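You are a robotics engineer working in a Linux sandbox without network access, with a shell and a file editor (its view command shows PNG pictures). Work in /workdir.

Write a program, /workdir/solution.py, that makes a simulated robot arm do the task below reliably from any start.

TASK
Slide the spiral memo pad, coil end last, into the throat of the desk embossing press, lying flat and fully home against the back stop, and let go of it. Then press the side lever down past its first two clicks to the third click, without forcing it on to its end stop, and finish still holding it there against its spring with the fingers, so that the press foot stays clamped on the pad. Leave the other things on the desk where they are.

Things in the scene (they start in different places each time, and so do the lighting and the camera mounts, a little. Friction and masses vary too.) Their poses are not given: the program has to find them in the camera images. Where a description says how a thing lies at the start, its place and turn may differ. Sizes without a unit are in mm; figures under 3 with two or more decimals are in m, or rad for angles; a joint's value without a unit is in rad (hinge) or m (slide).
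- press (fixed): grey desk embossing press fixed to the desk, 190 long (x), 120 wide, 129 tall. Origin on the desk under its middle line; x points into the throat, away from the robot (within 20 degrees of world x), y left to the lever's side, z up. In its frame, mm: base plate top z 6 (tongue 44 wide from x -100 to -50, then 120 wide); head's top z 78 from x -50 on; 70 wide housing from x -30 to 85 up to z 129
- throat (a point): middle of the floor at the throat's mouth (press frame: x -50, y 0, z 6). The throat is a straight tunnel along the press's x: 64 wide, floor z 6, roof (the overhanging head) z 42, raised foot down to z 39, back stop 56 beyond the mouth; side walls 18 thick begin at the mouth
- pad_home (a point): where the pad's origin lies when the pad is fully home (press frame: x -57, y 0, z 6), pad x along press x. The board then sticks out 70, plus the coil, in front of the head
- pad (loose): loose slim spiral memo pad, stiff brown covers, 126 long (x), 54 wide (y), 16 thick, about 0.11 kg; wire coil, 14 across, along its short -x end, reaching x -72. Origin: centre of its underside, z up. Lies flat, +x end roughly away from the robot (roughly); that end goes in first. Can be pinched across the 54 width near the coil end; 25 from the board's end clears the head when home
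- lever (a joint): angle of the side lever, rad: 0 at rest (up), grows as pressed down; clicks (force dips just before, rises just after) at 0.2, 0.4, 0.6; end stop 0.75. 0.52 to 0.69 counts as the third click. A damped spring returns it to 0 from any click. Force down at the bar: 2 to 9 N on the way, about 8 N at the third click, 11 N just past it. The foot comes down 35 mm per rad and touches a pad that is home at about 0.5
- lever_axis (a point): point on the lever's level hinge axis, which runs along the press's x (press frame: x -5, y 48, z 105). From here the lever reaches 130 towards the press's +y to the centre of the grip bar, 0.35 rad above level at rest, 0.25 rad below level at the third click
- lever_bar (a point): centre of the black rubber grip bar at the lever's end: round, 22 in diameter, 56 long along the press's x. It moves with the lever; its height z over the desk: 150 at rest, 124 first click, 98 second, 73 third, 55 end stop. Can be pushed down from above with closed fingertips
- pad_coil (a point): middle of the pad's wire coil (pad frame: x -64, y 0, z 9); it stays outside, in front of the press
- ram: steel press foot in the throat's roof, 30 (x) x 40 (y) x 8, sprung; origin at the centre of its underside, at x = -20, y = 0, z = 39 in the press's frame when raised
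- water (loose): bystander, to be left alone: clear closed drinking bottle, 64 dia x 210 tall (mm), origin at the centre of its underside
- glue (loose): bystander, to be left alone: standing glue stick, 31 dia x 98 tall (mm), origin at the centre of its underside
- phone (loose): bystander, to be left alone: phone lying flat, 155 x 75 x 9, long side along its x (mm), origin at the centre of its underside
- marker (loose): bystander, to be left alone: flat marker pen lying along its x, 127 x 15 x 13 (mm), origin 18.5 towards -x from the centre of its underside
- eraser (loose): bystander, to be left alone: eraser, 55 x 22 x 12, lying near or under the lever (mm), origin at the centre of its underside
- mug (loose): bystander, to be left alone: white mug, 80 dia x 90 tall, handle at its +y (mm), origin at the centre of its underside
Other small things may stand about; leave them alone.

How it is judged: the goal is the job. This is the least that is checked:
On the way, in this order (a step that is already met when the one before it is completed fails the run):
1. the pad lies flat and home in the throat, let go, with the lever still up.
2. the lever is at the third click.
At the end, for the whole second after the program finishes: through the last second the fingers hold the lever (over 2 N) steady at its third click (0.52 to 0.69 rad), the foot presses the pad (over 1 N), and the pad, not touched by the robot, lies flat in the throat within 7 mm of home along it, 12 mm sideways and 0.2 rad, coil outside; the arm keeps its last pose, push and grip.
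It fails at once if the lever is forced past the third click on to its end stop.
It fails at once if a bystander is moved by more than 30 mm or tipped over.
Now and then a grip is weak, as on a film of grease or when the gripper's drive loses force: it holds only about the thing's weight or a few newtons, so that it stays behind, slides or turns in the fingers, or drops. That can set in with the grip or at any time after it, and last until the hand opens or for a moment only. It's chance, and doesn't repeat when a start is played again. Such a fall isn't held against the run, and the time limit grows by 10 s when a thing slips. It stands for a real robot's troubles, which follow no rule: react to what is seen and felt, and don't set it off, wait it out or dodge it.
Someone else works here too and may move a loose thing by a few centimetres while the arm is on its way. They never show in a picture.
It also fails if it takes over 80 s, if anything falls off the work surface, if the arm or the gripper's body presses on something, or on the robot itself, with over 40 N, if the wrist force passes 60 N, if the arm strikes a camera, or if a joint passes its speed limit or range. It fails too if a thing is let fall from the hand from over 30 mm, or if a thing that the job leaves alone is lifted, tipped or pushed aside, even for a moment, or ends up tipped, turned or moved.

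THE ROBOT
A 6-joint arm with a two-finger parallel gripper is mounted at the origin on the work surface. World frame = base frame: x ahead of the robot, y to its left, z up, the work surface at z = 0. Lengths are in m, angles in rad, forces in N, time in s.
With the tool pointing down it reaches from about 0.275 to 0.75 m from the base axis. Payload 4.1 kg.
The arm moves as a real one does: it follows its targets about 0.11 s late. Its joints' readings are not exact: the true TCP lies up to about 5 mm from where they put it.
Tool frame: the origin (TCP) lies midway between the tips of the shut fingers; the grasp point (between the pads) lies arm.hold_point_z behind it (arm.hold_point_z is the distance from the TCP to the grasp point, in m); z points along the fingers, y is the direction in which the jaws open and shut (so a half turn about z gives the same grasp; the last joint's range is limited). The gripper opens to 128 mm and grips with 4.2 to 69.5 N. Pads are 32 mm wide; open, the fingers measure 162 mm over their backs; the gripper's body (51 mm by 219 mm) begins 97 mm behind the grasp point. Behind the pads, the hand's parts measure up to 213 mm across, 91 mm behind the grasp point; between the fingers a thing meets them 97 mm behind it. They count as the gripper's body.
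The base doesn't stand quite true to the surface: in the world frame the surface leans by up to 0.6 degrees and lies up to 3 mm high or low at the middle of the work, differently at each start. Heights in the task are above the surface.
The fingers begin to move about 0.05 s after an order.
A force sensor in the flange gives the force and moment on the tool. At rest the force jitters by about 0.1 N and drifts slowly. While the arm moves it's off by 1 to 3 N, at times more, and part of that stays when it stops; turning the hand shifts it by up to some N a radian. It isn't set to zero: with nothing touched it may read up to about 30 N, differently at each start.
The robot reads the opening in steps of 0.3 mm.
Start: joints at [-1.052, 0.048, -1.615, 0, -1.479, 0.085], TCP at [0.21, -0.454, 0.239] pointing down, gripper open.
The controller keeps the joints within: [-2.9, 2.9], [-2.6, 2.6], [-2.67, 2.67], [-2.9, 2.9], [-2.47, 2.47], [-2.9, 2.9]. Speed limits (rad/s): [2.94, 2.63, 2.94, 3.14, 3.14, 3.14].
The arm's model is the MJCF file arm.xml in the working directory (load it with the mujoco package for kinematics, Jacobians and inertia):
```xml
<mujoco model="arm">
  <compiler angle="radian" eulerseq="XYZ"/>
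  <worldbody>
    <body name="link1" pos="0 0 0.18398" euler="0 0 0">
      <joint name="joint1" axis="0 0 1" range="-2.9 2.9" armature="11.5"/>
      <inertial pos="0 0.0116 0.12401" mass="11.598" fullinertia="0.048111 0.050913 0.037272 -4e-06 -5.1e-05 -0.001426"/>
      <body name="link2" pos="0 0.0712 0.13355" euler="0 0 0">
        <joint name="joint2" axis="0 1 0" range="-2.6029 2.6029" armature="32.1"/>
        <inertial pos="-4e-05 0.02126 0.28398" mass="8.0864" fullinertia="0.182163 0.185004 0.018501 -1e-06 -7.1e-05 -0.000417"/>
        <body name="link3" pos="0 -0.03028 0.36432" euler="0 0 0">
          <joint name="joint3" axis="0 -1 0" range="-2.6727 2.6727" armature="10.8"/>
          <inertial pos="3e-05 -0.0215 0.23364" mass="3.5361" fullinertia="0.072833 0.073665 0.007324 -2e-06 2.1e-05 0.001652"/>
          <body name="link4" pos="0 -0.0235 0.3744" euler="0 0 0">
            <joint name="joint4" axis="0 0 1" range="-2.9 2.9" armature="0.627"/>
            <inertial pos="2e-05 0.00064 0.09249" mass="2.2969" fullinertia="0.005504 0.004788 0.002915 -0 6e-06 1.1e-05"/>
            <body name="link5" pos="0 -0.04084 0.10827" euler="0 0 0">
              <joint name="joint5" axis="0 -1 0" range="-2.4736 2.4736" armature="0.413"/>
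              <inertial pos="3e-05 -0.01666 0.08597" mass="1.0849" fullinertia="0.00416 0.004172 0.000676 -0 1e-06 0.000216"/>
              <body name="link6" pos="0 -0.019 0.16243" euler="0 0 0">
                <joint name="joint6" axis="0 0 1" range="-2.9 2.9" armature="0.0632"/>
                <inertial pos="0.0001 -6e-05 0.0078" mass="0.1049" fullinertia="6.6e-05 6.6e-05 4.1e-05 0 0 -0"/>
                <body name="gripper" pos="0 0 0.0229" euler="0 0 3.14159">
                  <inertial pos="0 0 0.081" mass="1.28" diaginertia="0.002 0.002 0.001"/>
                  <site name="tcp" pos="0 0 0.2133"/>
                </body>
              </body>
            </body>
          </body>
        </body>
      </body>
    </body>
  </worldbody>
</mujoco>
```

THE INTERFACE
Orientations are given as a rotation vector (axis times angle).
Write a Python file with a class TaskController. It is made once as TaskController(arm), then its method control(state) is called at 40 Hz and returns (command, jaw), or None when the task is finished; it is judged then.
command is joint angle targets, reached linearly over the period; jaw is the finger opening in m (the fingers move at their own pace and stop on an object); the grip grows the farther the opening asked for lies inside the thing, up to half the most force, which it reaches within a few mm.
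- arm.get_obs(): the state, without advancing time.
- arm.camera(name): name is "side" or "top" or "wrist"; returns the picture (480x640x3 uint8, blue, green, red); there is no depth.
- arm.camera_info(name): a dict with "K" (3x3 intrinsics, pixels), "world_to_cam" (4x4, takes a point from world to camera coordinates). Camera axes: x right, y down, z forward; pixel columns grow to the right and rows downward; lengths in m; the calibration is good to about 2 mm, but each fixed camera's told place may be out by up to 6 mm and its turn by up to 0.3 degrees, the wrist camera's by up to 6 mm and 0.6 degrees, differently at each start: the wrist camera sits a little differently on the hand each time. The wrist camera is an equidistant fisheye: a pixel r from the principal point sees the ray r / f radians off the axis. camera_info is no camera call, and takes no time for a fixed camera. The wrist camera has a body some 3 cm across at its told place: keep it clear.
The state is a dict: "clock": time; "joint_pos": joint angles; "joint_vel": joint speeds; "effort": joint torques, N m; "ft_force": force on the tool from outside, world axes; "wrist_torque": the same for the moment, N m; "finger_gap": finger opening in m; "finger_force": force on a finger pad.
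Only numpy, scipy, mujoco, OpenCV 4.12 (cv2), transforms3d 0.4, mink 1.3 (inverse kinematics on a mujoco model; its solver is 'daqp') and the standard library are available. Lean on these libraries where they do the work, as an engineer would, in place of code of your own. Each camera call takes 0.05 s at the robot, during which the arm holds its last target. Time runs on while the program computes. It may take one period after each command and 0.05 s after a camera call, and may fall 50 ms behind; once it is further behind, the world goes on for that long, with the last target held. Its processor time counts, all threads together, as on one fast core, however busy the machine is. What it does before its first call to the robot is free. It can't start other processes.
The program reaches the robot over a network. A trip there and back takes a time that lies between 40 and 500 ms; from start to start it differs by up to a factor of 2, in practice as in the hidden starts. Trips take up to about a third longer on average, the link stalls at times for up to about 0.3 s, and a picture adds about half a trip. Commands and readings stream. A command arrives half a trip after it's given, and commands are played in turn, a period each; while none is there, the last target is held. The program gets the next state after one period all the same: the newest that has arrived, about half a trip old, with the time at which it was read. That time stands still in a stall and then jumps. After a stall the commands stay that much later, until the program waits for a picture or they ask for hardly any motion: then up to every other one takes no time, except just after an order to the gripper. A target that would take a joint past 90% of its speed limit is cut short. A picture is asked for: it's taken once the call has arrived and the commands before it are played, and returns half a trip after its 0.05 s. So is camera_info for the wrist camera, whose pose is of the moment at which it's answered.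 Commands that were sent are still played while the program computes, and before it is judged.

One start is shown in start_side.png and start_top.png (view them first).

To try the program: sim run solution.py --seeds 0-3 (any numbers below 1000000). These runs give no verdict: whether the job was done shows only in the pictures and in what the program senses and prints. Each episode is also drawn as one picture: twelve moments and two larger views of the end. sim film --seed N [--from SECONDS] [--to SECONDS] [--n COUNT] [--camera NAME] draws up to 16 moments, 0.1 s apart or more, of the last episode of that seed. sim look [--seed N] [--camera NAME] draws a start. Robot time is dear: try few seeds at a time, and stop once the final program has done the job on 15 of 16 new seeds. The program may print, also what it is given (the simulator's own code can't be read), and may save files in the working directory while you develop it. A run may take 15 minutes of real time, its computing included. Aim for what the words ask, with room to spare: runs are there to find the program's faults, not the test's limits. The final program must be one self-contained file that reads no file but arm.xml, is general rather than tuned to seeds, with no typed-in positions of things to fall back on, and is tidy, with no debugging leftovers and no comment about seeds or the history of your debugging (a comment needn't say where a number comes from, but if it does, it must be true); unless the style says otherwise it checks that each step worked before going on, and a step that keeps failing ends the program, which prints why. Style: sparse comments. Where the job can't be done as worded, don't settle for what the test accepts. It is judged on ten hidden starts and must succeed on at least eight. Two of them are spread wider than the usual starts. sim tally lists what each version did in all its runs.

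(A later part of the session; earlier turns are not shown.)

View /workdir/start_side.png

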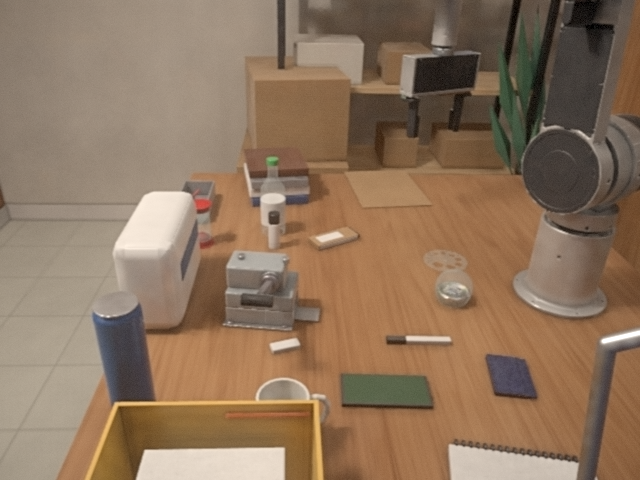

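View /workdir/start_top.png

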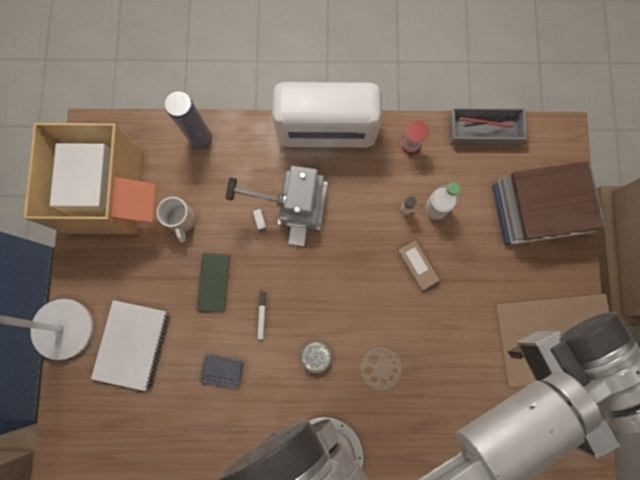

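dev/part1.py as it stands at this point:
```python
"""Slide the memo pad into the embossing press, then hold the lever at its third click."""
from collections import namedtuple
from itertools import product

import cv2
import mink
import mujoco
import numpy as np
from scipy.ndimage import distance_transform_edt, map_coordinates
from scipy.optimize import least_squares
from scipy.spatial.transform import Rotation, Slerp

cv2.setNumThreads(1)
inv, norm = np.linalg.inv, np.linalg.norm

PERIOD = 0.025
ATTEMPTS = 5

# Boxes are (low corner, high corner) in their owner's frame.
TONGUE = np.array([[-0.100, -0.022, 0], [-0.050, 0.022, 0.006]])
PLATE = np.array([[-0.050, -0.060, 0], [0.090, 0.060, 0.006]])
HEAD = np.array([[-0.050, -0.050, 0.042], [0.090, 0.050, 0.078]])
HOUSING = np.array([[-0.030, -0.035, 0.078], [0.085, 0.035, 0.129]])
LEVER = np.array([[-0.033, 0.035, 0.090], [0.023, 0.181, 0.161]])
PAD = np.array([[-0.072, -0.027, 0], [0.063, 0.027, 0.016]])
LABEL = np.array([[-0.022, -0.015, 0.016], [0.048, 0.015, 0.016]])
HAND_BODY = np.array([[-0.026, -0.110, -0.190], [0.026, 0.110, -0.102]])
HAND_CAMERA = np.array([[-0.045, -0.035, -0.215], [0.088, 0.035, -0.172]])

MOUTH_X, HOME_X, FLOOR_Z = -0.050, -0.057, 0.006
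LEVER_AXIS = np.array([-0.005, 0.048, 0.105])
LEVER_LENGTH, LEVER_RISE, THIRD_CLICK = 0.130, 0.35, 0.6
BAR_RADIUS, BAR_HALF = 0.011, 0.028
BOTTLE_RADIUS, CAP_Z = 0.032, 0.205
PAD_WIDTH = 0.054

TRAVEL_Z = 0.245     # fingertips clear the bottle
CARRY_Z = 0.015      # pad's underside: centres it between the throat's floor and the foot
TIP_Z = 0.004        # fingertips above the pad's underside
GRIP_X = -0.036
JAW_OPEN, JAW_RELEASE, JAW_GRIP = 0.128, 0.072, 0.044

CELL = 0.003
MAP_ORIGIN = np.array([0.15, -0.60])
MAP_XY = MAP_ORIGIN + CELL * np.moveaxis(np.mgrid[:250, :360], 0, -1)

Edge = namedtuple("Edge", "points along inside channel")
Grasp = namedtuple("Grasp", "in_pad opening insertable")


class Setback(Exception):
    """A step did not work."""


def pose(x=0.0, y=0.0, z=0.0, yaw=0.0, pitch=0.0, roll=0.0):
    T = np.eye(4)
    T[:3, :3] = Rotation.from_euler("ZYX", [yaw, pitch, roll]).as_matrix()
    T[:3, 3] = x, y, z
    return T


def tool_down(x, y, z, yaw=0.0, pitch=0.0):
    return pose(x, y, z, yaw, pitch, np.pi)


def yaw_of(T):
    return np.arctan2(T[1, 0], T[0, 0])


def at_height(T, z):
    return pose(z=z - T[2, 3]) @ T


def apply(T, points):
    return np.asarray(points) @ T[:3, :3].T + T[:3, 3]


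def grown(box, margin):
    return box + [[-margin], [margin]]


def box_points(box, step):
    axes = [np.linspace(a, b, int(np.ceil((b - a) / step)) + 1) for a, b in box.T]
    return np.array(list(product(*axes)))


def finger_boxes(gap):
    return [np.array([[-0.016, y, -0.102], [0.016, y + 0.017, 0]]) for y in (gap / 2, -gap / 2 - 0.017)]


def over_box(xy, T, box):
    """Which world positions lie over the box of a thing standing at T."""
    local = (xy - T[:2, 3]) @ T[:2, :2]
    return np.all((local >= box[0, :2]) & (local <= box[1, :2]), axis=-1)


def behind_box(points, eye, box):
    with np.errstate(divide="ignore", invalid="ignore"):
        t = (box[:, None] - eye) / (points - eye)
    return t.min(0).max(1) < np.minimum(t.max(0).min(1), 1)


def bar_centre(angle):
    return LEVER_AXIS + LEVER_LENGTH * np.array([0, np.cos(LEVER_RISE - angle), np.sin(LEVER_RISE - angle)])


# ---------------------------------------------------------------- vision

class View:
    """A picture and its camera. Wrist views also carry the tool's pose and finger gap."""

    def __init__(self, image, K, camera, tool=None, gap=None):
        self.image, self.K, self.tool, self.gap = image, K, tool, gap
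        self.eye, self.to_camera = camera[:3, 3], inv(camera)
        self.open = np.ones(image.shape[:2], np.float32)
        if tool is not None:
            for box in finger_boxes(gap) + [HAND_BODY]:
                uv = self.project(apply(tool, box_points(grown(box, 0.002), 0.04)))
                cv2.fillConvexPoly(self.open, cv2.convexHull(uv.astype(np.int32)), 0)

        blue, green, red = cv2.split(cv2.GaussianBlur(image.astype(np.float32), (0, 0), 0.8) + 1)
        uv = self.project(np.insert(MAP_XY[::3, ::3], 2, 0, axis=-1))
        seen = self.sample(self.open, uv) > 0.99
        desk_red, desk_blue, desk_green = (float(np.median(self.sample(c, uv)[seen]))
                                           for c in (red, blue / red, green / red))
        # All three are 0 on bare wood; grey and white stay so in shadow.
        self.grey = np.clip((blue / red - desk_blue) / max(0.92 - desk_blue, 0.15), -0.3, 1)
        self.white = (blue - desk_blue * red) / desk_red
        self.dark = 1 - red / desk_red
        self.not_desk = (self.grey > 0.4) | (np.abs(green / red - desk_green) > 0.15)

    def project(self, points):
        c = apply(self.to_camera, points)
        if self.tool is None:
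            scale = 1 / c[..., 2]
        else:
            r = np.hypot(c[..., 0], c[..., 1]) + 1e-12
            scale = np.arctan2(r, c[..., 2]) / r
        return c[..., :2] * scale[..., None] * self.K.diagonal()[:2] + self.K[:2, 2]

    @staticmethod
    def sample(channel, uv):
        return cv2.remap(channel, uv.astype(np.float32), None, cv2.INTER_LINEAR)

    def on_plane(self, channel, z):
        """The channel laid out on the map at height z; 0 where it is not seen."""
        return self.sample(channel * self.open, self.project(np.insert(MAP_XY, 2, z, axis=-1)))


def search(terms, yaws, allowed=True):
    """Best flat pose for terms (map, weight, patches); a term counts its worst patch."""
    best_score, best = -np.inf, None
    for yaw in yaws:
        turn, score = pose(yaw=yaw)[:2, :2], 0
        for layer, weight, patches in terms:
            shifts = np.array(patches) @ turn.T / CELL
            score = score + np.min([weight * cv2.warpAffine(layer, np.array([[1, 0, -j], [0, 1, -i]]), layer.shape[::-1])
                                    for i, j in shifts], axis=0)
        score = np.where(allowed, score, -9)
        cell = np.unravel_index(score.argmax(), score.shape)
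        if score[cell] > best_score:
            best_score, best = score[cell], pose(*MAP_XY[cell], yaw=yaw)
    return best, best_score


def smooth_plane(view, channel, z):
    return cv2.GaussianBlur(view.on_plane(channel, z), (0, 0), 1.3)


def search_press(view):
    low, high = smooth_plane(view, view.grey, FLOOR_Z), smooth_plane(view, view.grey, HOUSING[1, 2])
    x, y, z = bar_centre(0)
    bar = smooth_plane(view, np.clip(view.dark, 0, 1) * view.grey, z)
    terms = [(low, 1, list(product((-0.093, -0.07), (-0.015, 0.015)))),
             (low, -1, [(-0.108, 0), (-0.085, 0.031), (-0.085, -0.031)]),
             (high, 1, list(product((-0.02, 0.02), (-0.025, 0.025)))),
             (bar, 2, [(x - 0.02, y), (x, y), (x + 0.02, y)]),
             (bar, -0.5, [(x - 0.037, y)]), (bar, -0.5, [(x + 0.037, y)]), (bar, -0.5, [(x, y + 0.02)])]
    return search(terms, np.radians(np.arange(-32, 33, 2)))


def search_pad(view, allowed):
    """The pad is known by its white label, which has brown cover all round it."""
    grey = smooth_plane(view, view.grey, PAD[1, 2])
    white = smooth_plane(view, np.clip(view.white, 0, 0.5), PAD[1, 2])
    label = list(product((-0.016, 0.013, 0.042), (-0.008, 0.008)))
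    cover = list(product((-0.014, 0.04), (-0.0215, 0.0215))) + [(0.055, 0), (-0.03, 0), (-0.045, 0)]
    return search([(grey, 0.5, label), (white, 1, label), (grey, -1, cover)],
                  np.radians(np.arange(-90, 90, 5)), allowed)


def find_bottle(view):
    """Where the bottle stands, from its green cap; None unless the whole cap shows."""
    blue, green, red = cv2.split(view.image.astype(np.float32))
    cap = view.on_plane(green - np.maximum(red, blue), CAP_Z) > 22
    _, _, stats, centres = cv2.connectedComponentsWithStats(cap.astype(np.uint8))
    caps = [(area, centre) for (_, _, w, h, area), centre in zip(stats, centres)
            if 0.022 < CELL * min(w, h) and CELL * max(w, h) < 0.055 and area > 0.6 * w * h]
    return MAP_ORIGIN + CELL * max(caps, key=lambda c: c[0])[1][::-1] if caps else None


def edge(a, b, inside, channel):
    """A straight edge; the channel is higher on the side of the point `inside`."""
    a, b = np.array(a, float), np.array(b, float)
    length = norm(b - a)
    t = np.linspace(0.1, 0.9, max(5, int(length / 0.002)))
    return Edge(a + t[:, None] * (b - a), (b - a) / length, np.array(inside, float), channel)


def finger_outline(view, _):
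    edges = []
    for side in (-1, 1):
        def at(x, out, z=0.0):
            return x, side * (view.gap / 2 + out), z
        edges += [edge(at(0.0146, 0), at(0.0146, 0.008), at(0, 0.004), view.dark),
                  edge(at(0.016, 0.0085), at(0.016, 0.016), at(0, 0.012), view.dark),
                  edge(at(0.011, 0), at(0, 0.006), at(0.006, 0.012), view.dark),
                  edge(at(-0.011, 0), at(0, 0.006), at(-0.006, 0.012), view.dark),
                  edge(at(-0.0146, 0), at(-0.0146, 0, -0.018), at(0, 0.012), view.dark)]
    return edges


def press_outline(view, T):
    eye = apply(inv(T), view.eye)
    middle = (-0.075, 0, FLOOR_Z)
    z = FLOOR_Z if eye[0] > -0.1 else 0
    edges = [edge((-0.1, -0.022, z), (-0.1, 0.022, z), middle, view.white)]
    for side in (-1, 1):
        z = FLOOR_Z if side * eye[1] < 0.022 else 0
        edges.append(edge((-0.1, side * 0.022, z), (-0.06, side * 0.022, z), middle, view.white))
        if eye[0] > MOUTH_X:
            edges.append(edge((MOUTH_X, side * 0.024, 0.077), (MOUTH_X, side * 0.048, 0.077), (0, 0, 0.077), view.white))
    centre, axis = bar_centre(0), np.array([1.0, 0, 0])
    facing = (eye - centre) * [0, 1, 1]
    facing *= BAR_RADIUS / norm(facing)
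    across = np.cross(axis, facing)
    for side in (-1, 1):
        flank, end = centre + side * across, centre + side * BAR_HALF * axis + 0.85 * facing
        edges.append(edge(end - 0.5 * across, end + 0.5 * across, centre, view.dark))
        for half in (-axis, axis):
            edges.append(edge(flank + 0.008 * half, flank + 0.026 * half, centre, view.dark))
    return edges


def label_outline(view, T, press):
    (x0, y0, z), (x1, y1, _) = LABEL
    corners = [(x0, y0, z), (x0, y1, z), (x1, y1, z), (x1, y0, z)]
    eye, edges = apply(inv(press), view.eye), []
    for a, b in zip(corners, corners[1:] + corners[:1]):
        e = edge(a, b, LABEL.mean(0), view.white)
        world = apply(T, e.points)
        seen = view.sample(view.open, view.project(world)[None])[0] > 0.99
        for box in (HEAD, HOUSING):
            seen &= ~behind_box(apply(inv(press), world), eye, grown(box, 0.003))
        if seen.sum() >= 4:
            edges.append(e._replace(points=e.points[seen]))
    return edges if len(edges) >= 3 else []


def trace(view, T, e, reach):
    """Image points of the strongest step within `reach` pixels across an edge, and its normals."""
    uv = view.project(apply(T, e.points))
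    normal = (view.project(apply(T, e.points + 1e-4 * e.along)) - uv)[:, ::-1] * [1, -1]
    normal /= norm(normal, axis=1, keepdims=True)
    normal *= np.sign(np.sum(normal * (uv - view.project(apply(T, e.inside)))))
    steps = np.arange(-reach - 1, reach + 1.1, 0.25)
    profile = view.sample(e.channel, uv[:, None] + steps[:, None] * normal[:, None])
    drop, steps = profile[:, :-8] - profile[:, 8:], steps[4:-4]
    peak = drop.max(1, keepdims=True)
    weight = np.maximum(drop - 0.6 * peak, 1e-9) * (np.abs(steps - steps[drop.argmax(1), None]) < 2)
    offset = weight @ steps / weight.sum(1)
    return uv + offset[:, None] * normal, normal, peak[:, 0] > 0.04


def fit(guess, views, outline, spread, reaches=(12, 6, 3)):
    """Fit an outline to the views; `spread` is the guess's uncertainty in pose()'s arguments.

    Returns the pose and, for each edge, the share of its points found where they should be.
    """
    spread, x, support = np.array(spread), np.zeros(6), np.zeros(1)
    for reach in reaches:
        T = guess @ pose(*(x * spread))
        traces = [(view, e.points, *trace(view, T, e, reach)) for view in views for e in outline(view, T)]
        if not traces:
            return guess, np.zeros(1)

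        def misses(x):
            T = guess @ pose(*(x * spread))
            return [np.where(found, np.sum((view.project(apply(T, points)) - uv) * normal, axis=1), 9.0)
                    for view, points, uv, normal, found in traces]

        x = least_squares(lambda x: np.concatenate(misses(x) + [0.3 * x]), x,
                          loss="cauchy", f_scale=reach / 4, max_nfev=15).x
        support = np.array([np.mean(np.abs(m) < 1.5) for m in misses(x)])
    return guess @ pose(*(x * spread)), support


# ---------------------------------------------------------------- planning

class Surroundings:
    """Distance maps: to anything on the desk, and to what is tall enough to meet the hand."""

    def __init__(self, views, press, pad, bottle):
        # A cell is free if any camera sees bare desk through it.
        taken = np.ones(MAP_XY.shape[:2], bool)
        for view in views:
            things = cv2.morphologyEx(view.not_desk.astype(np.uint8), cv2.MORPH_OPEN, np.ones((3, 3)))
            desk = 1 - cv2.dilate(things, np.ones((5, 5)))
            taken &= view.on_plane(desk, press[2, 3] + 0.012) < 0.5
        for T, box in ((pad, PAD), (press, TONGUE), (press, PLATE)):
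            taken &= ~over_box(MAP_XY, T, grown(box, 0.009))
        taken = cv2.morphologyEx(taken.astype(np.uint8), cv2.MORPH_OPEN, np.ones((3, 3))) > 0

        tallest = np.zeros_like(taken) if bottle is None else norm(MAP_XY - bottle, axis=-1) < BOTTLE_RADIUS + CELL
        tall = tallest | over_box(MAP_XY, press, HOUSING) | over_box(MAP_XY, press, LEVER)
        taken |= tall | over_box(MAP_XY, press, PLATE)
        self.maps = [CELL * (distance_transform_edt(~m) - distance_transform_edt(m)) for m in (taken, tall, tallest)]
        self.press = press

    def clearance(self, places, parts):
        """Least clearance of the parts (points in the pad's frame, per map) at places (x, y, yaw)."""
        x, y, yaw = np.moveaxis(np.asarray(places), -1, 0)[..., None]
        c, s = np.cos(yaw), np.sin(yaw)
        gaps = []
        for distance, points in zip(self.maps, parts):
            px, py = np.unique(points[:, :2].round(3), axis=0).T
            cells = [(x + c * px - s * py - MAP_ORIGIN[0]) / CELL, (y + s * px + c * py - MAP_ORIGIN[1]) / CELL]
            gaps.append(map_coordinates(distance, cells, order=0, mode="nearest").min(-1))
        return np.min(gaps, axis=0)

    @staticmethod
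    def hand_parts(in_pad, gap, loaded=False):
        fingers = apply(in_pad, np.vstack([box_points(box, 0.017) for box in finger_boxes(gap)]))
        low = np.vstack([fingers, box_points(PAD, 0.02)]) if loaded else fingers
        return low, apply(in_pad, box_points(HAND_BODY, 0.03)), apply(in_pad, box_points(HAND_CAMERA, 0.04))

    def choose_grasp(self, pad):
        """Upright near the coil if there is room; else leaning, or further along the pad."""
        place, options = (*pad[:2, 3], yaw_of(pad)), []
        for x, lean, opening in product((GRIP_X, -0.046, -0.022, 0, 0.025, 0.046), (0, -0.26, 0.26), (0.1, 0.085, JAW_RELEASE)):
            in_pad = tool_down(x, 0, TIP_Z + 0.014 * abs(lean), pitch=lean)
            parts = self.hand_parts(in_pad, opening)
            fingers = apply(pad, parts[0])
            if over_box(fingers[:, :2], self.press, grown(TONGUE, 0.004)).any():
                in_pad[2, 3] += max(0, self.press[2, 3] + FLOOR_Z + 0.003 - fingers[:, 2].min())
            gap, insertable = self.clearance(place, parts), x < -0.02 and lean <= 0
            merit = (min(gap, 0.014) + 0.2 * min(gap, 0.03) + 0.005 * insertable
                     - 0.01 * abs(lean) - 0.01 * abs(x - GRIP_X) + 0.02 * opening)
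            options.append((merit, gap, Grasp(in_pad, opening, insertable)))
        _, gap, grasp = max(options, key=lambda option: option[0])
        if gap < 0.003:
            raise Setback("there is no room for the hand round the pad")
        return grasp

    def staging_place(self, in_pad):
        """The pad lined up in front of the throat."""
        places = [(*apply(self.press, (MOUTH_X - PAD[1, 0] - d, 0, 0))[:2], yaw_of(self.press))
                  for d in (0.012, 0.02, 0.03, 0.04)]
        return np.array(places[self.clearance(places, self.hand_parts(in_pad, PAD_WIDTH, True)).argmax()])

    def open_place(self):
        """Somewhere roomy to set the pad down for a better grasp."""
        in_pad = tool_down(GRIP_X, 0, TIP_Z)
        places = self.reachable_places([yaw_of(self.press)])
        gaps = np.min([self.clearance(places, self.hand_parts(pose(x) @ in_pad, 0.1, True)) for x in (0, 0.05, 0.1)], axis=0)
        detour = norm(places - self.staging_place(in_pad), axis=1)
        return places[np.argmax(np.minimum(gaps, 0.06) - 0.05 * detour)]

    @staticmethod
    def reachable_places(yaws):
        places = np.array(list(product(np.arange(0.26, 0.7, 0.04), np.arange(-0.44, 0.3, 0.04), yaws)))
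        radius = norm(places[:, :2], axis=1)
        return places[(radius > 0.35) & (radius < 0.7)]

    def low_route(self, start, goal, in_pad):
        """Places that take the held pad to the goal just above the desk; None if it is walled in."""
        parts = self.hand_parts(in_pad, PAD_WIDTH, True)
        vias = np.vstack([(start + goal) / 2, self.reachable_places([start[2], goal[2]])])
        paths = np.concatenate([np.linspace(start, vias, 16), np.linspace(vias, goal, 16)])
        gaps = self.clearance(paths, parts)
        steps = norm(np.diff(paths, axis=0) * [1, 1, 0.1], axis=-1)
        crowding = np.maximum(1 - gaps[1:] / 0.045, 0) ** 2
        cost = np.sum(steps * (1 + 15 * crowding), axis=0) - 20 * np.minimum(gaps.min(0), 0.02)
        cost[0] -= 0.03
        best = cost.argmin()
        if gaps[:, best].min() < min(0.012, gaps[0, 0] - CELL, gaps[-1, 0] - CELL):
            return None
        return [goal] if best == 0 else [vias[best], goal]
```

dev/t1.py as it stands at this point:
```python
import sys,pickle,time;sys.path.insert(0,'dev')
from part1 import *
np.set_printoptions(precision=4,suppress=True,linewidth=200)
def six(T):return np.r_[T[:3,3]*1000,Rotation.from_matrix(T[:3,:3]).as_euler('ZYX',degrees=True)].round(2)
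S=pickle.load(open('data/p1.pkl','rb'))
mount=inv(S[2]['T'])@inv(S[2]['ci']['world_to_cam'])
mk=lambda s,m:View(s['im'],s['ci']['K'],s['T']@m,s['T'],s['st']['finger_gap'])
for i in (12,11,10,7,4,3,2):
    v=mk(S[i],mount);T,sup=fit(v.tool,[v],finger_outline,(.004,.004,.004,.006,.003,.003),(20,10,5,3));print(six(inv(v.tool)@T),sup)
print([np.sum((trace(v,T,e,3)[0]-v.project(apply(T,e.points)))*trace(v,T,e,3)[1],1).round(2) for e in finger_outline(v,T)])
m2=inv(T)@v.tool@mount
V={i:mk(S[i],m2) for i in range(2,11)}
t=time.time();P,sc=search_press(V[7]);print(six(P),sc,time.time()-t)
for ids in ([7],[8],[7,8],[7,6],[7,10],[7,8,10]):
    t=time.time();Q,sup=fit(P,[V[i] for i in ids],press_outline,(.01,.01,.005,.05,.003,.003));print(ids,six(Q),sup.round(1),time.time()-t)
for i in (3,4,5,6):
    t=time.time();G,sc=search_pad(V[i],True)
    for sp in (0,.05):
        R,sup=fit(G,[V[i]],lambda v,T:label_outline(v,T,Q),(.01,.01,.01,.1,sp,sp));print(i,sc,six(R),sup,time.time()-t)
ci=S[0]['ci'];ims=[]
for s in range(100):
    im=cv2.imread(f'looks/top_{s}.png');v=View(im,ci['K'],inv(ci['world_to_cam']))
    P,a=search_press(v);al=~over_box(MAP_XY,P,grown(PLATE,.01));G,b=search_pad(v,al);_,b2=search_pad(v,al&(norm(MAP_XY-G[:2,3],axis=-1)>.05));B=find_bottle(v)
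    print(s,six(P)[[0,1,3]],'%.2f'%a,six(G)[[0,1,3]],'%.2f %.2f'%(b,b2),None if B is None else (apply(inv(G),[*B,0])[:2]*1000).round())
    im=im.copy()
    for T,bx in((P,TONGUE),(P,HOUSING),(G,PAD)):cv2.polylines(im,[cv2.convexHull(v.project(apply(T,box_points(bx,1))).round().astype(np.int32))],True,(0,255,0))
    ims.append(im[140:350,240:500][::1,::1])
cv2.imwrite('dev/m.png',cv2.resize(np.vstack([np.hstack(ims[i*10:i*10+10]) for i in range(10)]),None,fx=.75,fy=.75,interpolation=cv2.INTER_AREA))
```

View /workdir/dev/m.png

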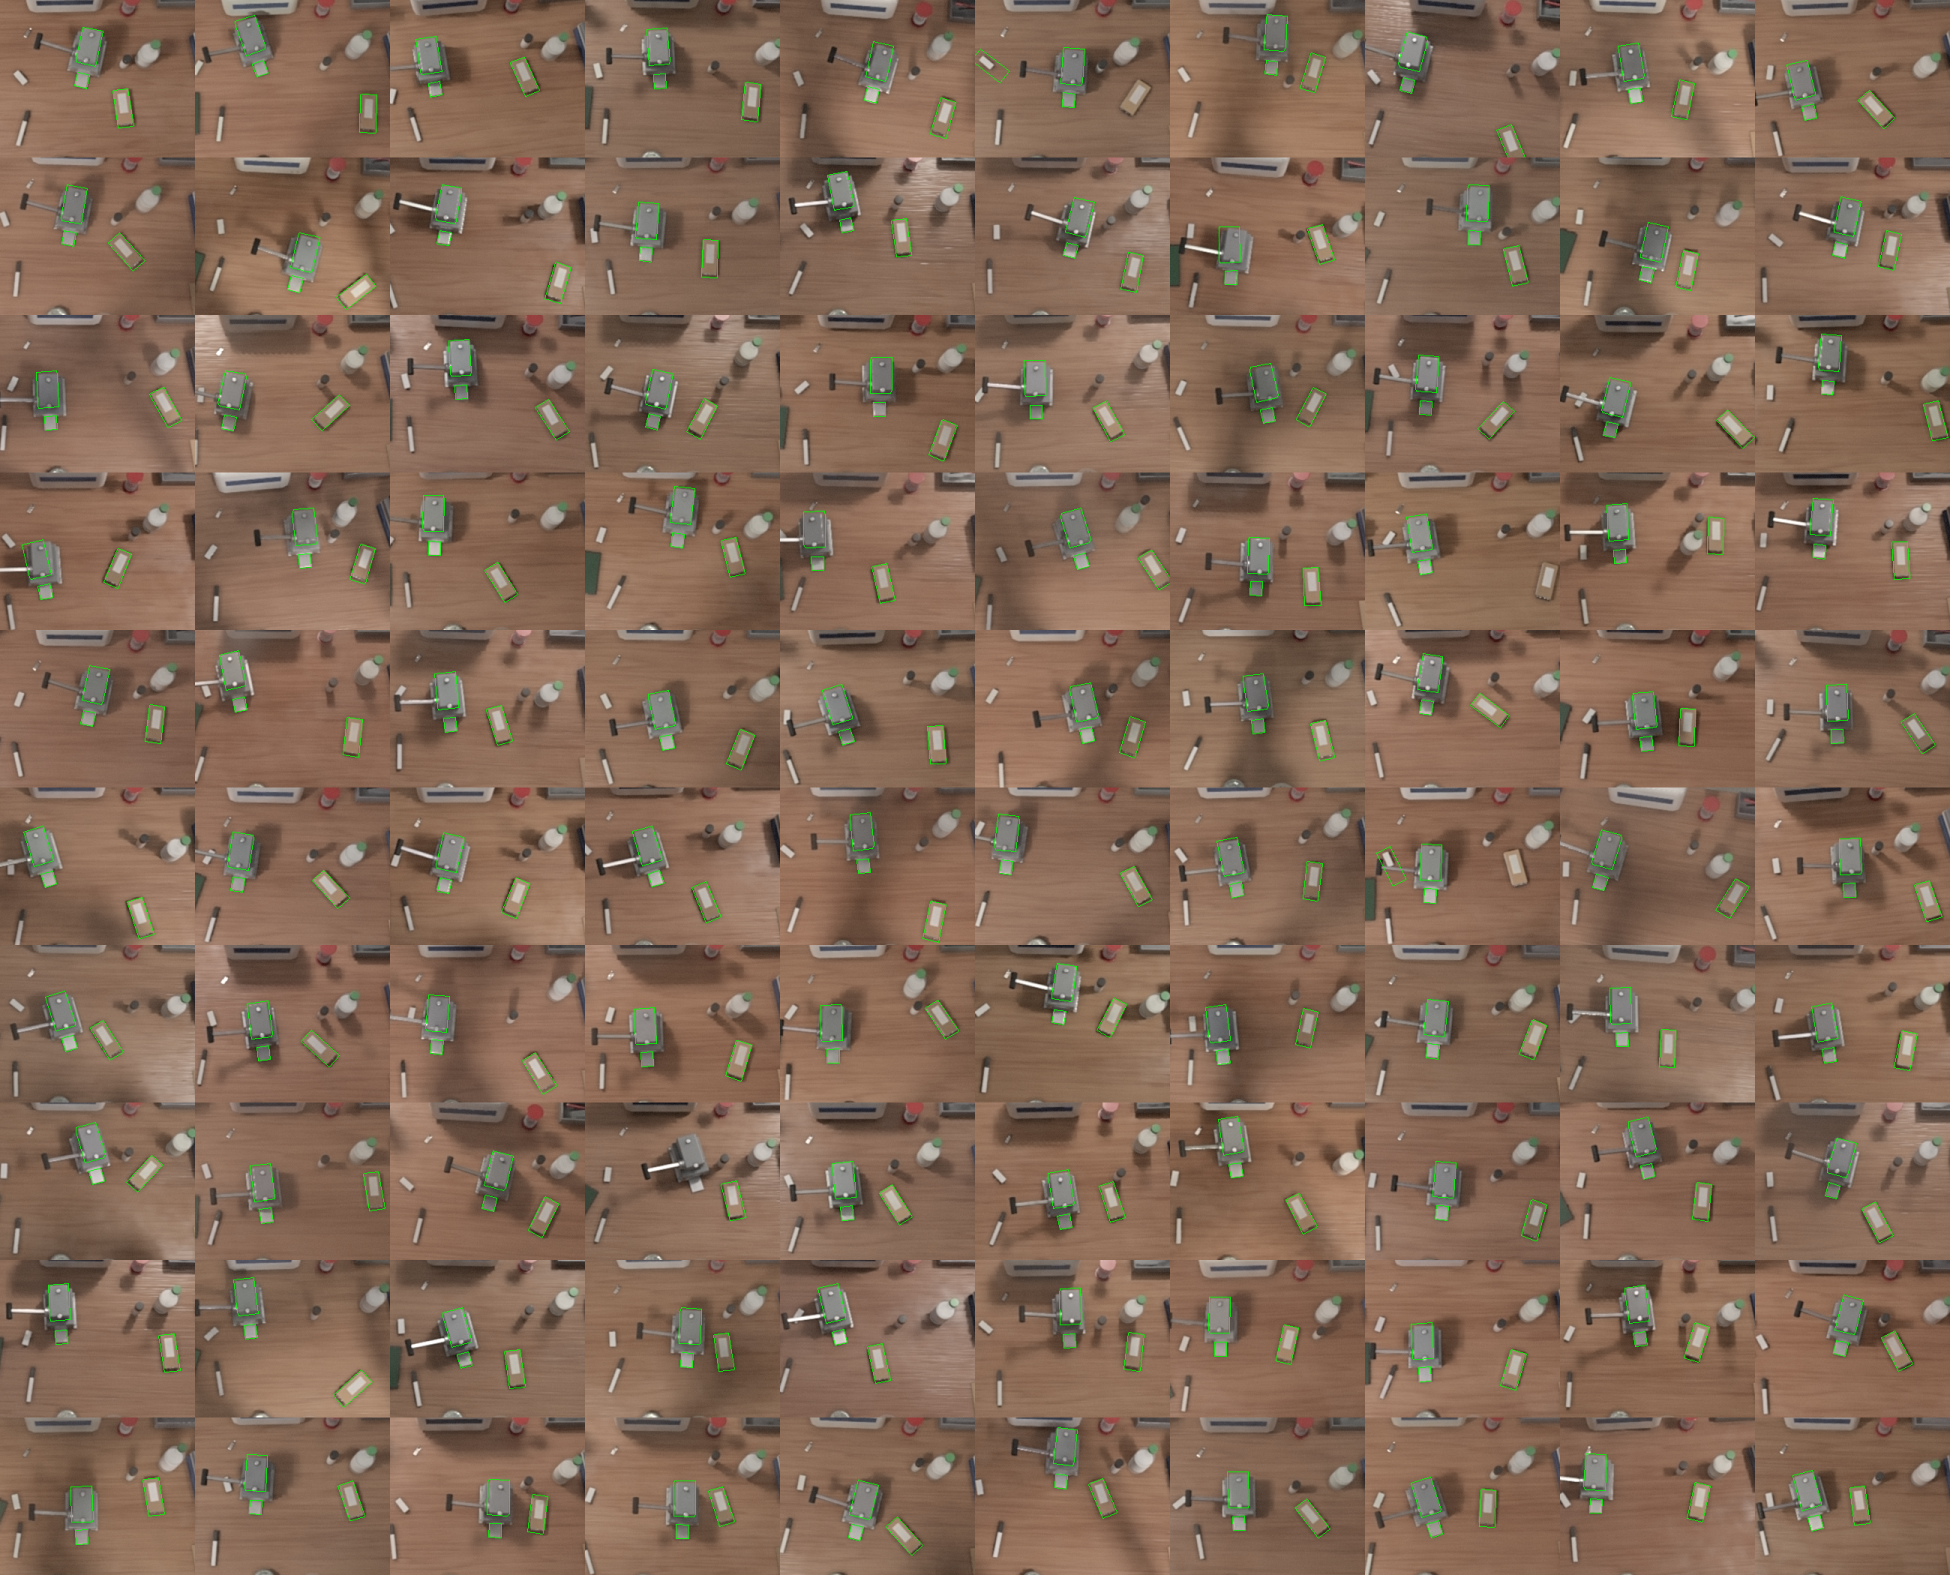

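```bash
cd /workdir; python - <<'E'
import re
s=open('dev/part1.py').read()
a=s.index('def smooth_plane');b=s.index('def edge(')
s=s[:a]+'''def smooth_plane(view, channel, z, blur=0.7):
    return cv2.GaussianBlur(view.on_plane(channel, z), (0, 0), blur)


def search_press(view, allowed):
    """The press is known by its tongue, its housing and the black bar, with desk round them."""
    low, high = smooth_plane(view, view.grey, FLOOR_Z), smooth_plane(view, view.grey, HOUSING[1, 2])
    x, y, z = bar_centre(0)
    bar = smooth_plane(view, np.clip(view.dark, 0, 1) * view.grey, z)
    terms = [(low, 1.5, list(product((-0.093, -0.07), (-0.015, 0.015)))),
             (low, -1.5, [(-0.108, 0), (-0.085, 0.031), (-0.085, -0.031)]),
             (high, 1, list(product((-0.02, 0.02), (-0.025, 0.025)))),
             (bar, 2, [(x - 0.02, y), (x, y), (x + 0.02, y)])]
    terms += [(bar, -0.5, [patch]) for patch in ((x - 0.037, y), (x + 0.037, y), (x, y + 0.02))]
    terms += [(high, -0.3, [patch]) for patch in ((x - 0.025, 0.11), (x + 0.025, 0.11))]
    return search(terms, np.radians(np.arange(-30, 31, 2)), allowed)


def search_pad(view, allowed):
    """The pad is known by its white label amid a cover that is yellower than the desk."""
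    z = PAD[1, 2]
    grey, white = smooth_plane(view, view.grey, z), smooth_plane(view, np.clip(view.white, 0, 0.3), z)
    yellow = smooth_plane(view, np.clip(view.yellow, -0.05, 0.05), z, 1.3)
    label = list(product((-0.016, 0.013, 0.042), (-0.009, 0.009)))
    cover = list(product((-0.014, 0.04), (-0.022, 0.022))) + [(0.056, 0), (-0.031, 0), (-0.045, 0)]
    terms = [(grey, 1, label), (white, 2, label), (grey, -1, cover), (white, -1, cover),
             (yellow, 12, [(-0.033, -0.012), (-0.033, 0.012), (-0.048, 0), (0.055, 0)])]
    return search(terms, np.radians(np.arange(-90, 90, 5)), allowed)


def find_bottle(view):
    """Where the bottle stands, from its green cap; None unless the whole cap shows."""
    blue, green, red = cv2.split(view.image.astype(np.float32))
    greenness = smooth_plane(view, green - np.maximum(red, blue), CAP_Z, 1.3)
    spot = greenness - cv2.morphologyEx(np.maximum(greenness, 0), cv2.MORPH_OPEN, np.ones((15, 15)))
    peak = np.unravel_index(spot.argmax(), spot.shape)
    _, blobs = cv2.connectedComponents((spot > 0.3 * spot[peak]).astype(np.uint8))
    cap = MAP_XY[blobs == blobs[peak]]
    size = np.ptp(cap, axis=0)
    return cap.mean(0) if spot[peak] > 12 and size.min() > 0.017 and size.max() < 0.055 else None


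'''+s[b:]
s=s.replace('''        # All three are 0 on bare wood; grey and white stay so in shadow.
''','''        # All four are 0 on bare wood, and all but dark stay so in shadow.
''')
s=s.replace('''        self.dark = 1 - red''','''        self.yellow = (green - blue - (red - blue) * (desk_green - desk_blue) / (1 - desk_blue)) / desk_red
        self.dark = 1 - red''')
s=s.replace('''    def on_plane(''','''    def sees(self, points):
        return self.sample(self.open, self.project(points)[None])[0] > 0.99

    def on_plane(''')
s=s.replace("seen = view.sample(view.open, view.project(world)[None])[0] > 0.99","seen = view.sees(world)")
s=s.replace('''centre, view.dark))
    return edges

''','''centre, view.dark))
    return [e for e in edges if view.sees(apply(T, e.points)).all()]

''')
open('dev/part1.py','w').write(s)
E
cat > dev/t2.py <<'E'
import sys,pickle,time;sys.path.insert(0,'dev')
from part1 import *
from multiprocessing import Pool
ci=pickle.load(open('data/p1.pkl','rb'))[0]['ci']
def go(s):
    im=cv2.imread(f'looks/top_{s}.png');v=View(im,ci['K'],inv(ci['world_to_cam']))
    far=lambda G:norm(MAP_XY-G[:2,3],axis=-1)>.05
    P,a=search_press(v,True);_,a2=search_press(v,far(P));al=~over_box(MAP_XY,P,grown(PLATE,.01));G,b=search_pad(v,al);_,b2=search_pad(v,al&far(G));B=find_bottle(v)
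    for T,bx in ((P,TONGUE),(P,HOUSING),(G,PAD)):cv2.polylines(im,[cv2.convexHull(v.project(apply(T,box_points(bx,1))).round().astype(np.int32))],True,(0,255,0))
    if B is not None:cv2.circle(im,v.project(np.r_[B,CAP_Z]).round().astype(int),8,(0,0,255),2)
    return im[140:350,240:500],(s,a,a2,b,b2,B is None)
R=Pool(4).map(go,range(100));ims=[r[0] for r in R];A=np.array([r[1] for r in R]);np.set_printoptions(precision=2,suppress=True)
print(A[np.argsort(A[:,1]-A[:,2])[:5]],'\n',A[np.argsort(A[:,3]-A[:,4])[:5]],A[A[:,5]>0,0],A.min(0),A.max(0))
cv2.imwrite('dev/m.png',cv2.resize(np.vstack([np.hstack(ims[i*10:i*10+10]) for i in range(10)]),None,fx=.75,fy=.75,interpolation=cv2.INTER_AREA))
E
OMP_NUM_THREADS=1 OPENBLAS_NUM_THREADS=1 python dev/t2.py
```

View /workdir/dev/m.png

```text
[[73.    2.46  2.45  1.07  0.74  0.  ]
 [37.    2.49  2.46  1.04  0.79  0.  ]
 [31.    2.41  2.34  1.22  0.77  0.  ]
 [ 2.    2.61  2.48  1.11  0.78  0.  ]
 [75.    2.42  2.22  1.26  0.77  0.  ]] 
 [[24.    2.47  1.33  0.94  0.79  0.  ]
 [99.    2.49  1.07  0.95  0.77  0.  ]
 [44.    2.87  1.49  0.99  0.8   0.  ]
 [37.    2.49  2.46  1.04  0.79  0.  ]
 [33.    2.72  1.16  1.03  0.78  0.  ]] [39.] [0.   2.09 1.04 0.94 0.69 0.  ] [99.    3.11  2.48  1.54  0.89  1.  ]
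```

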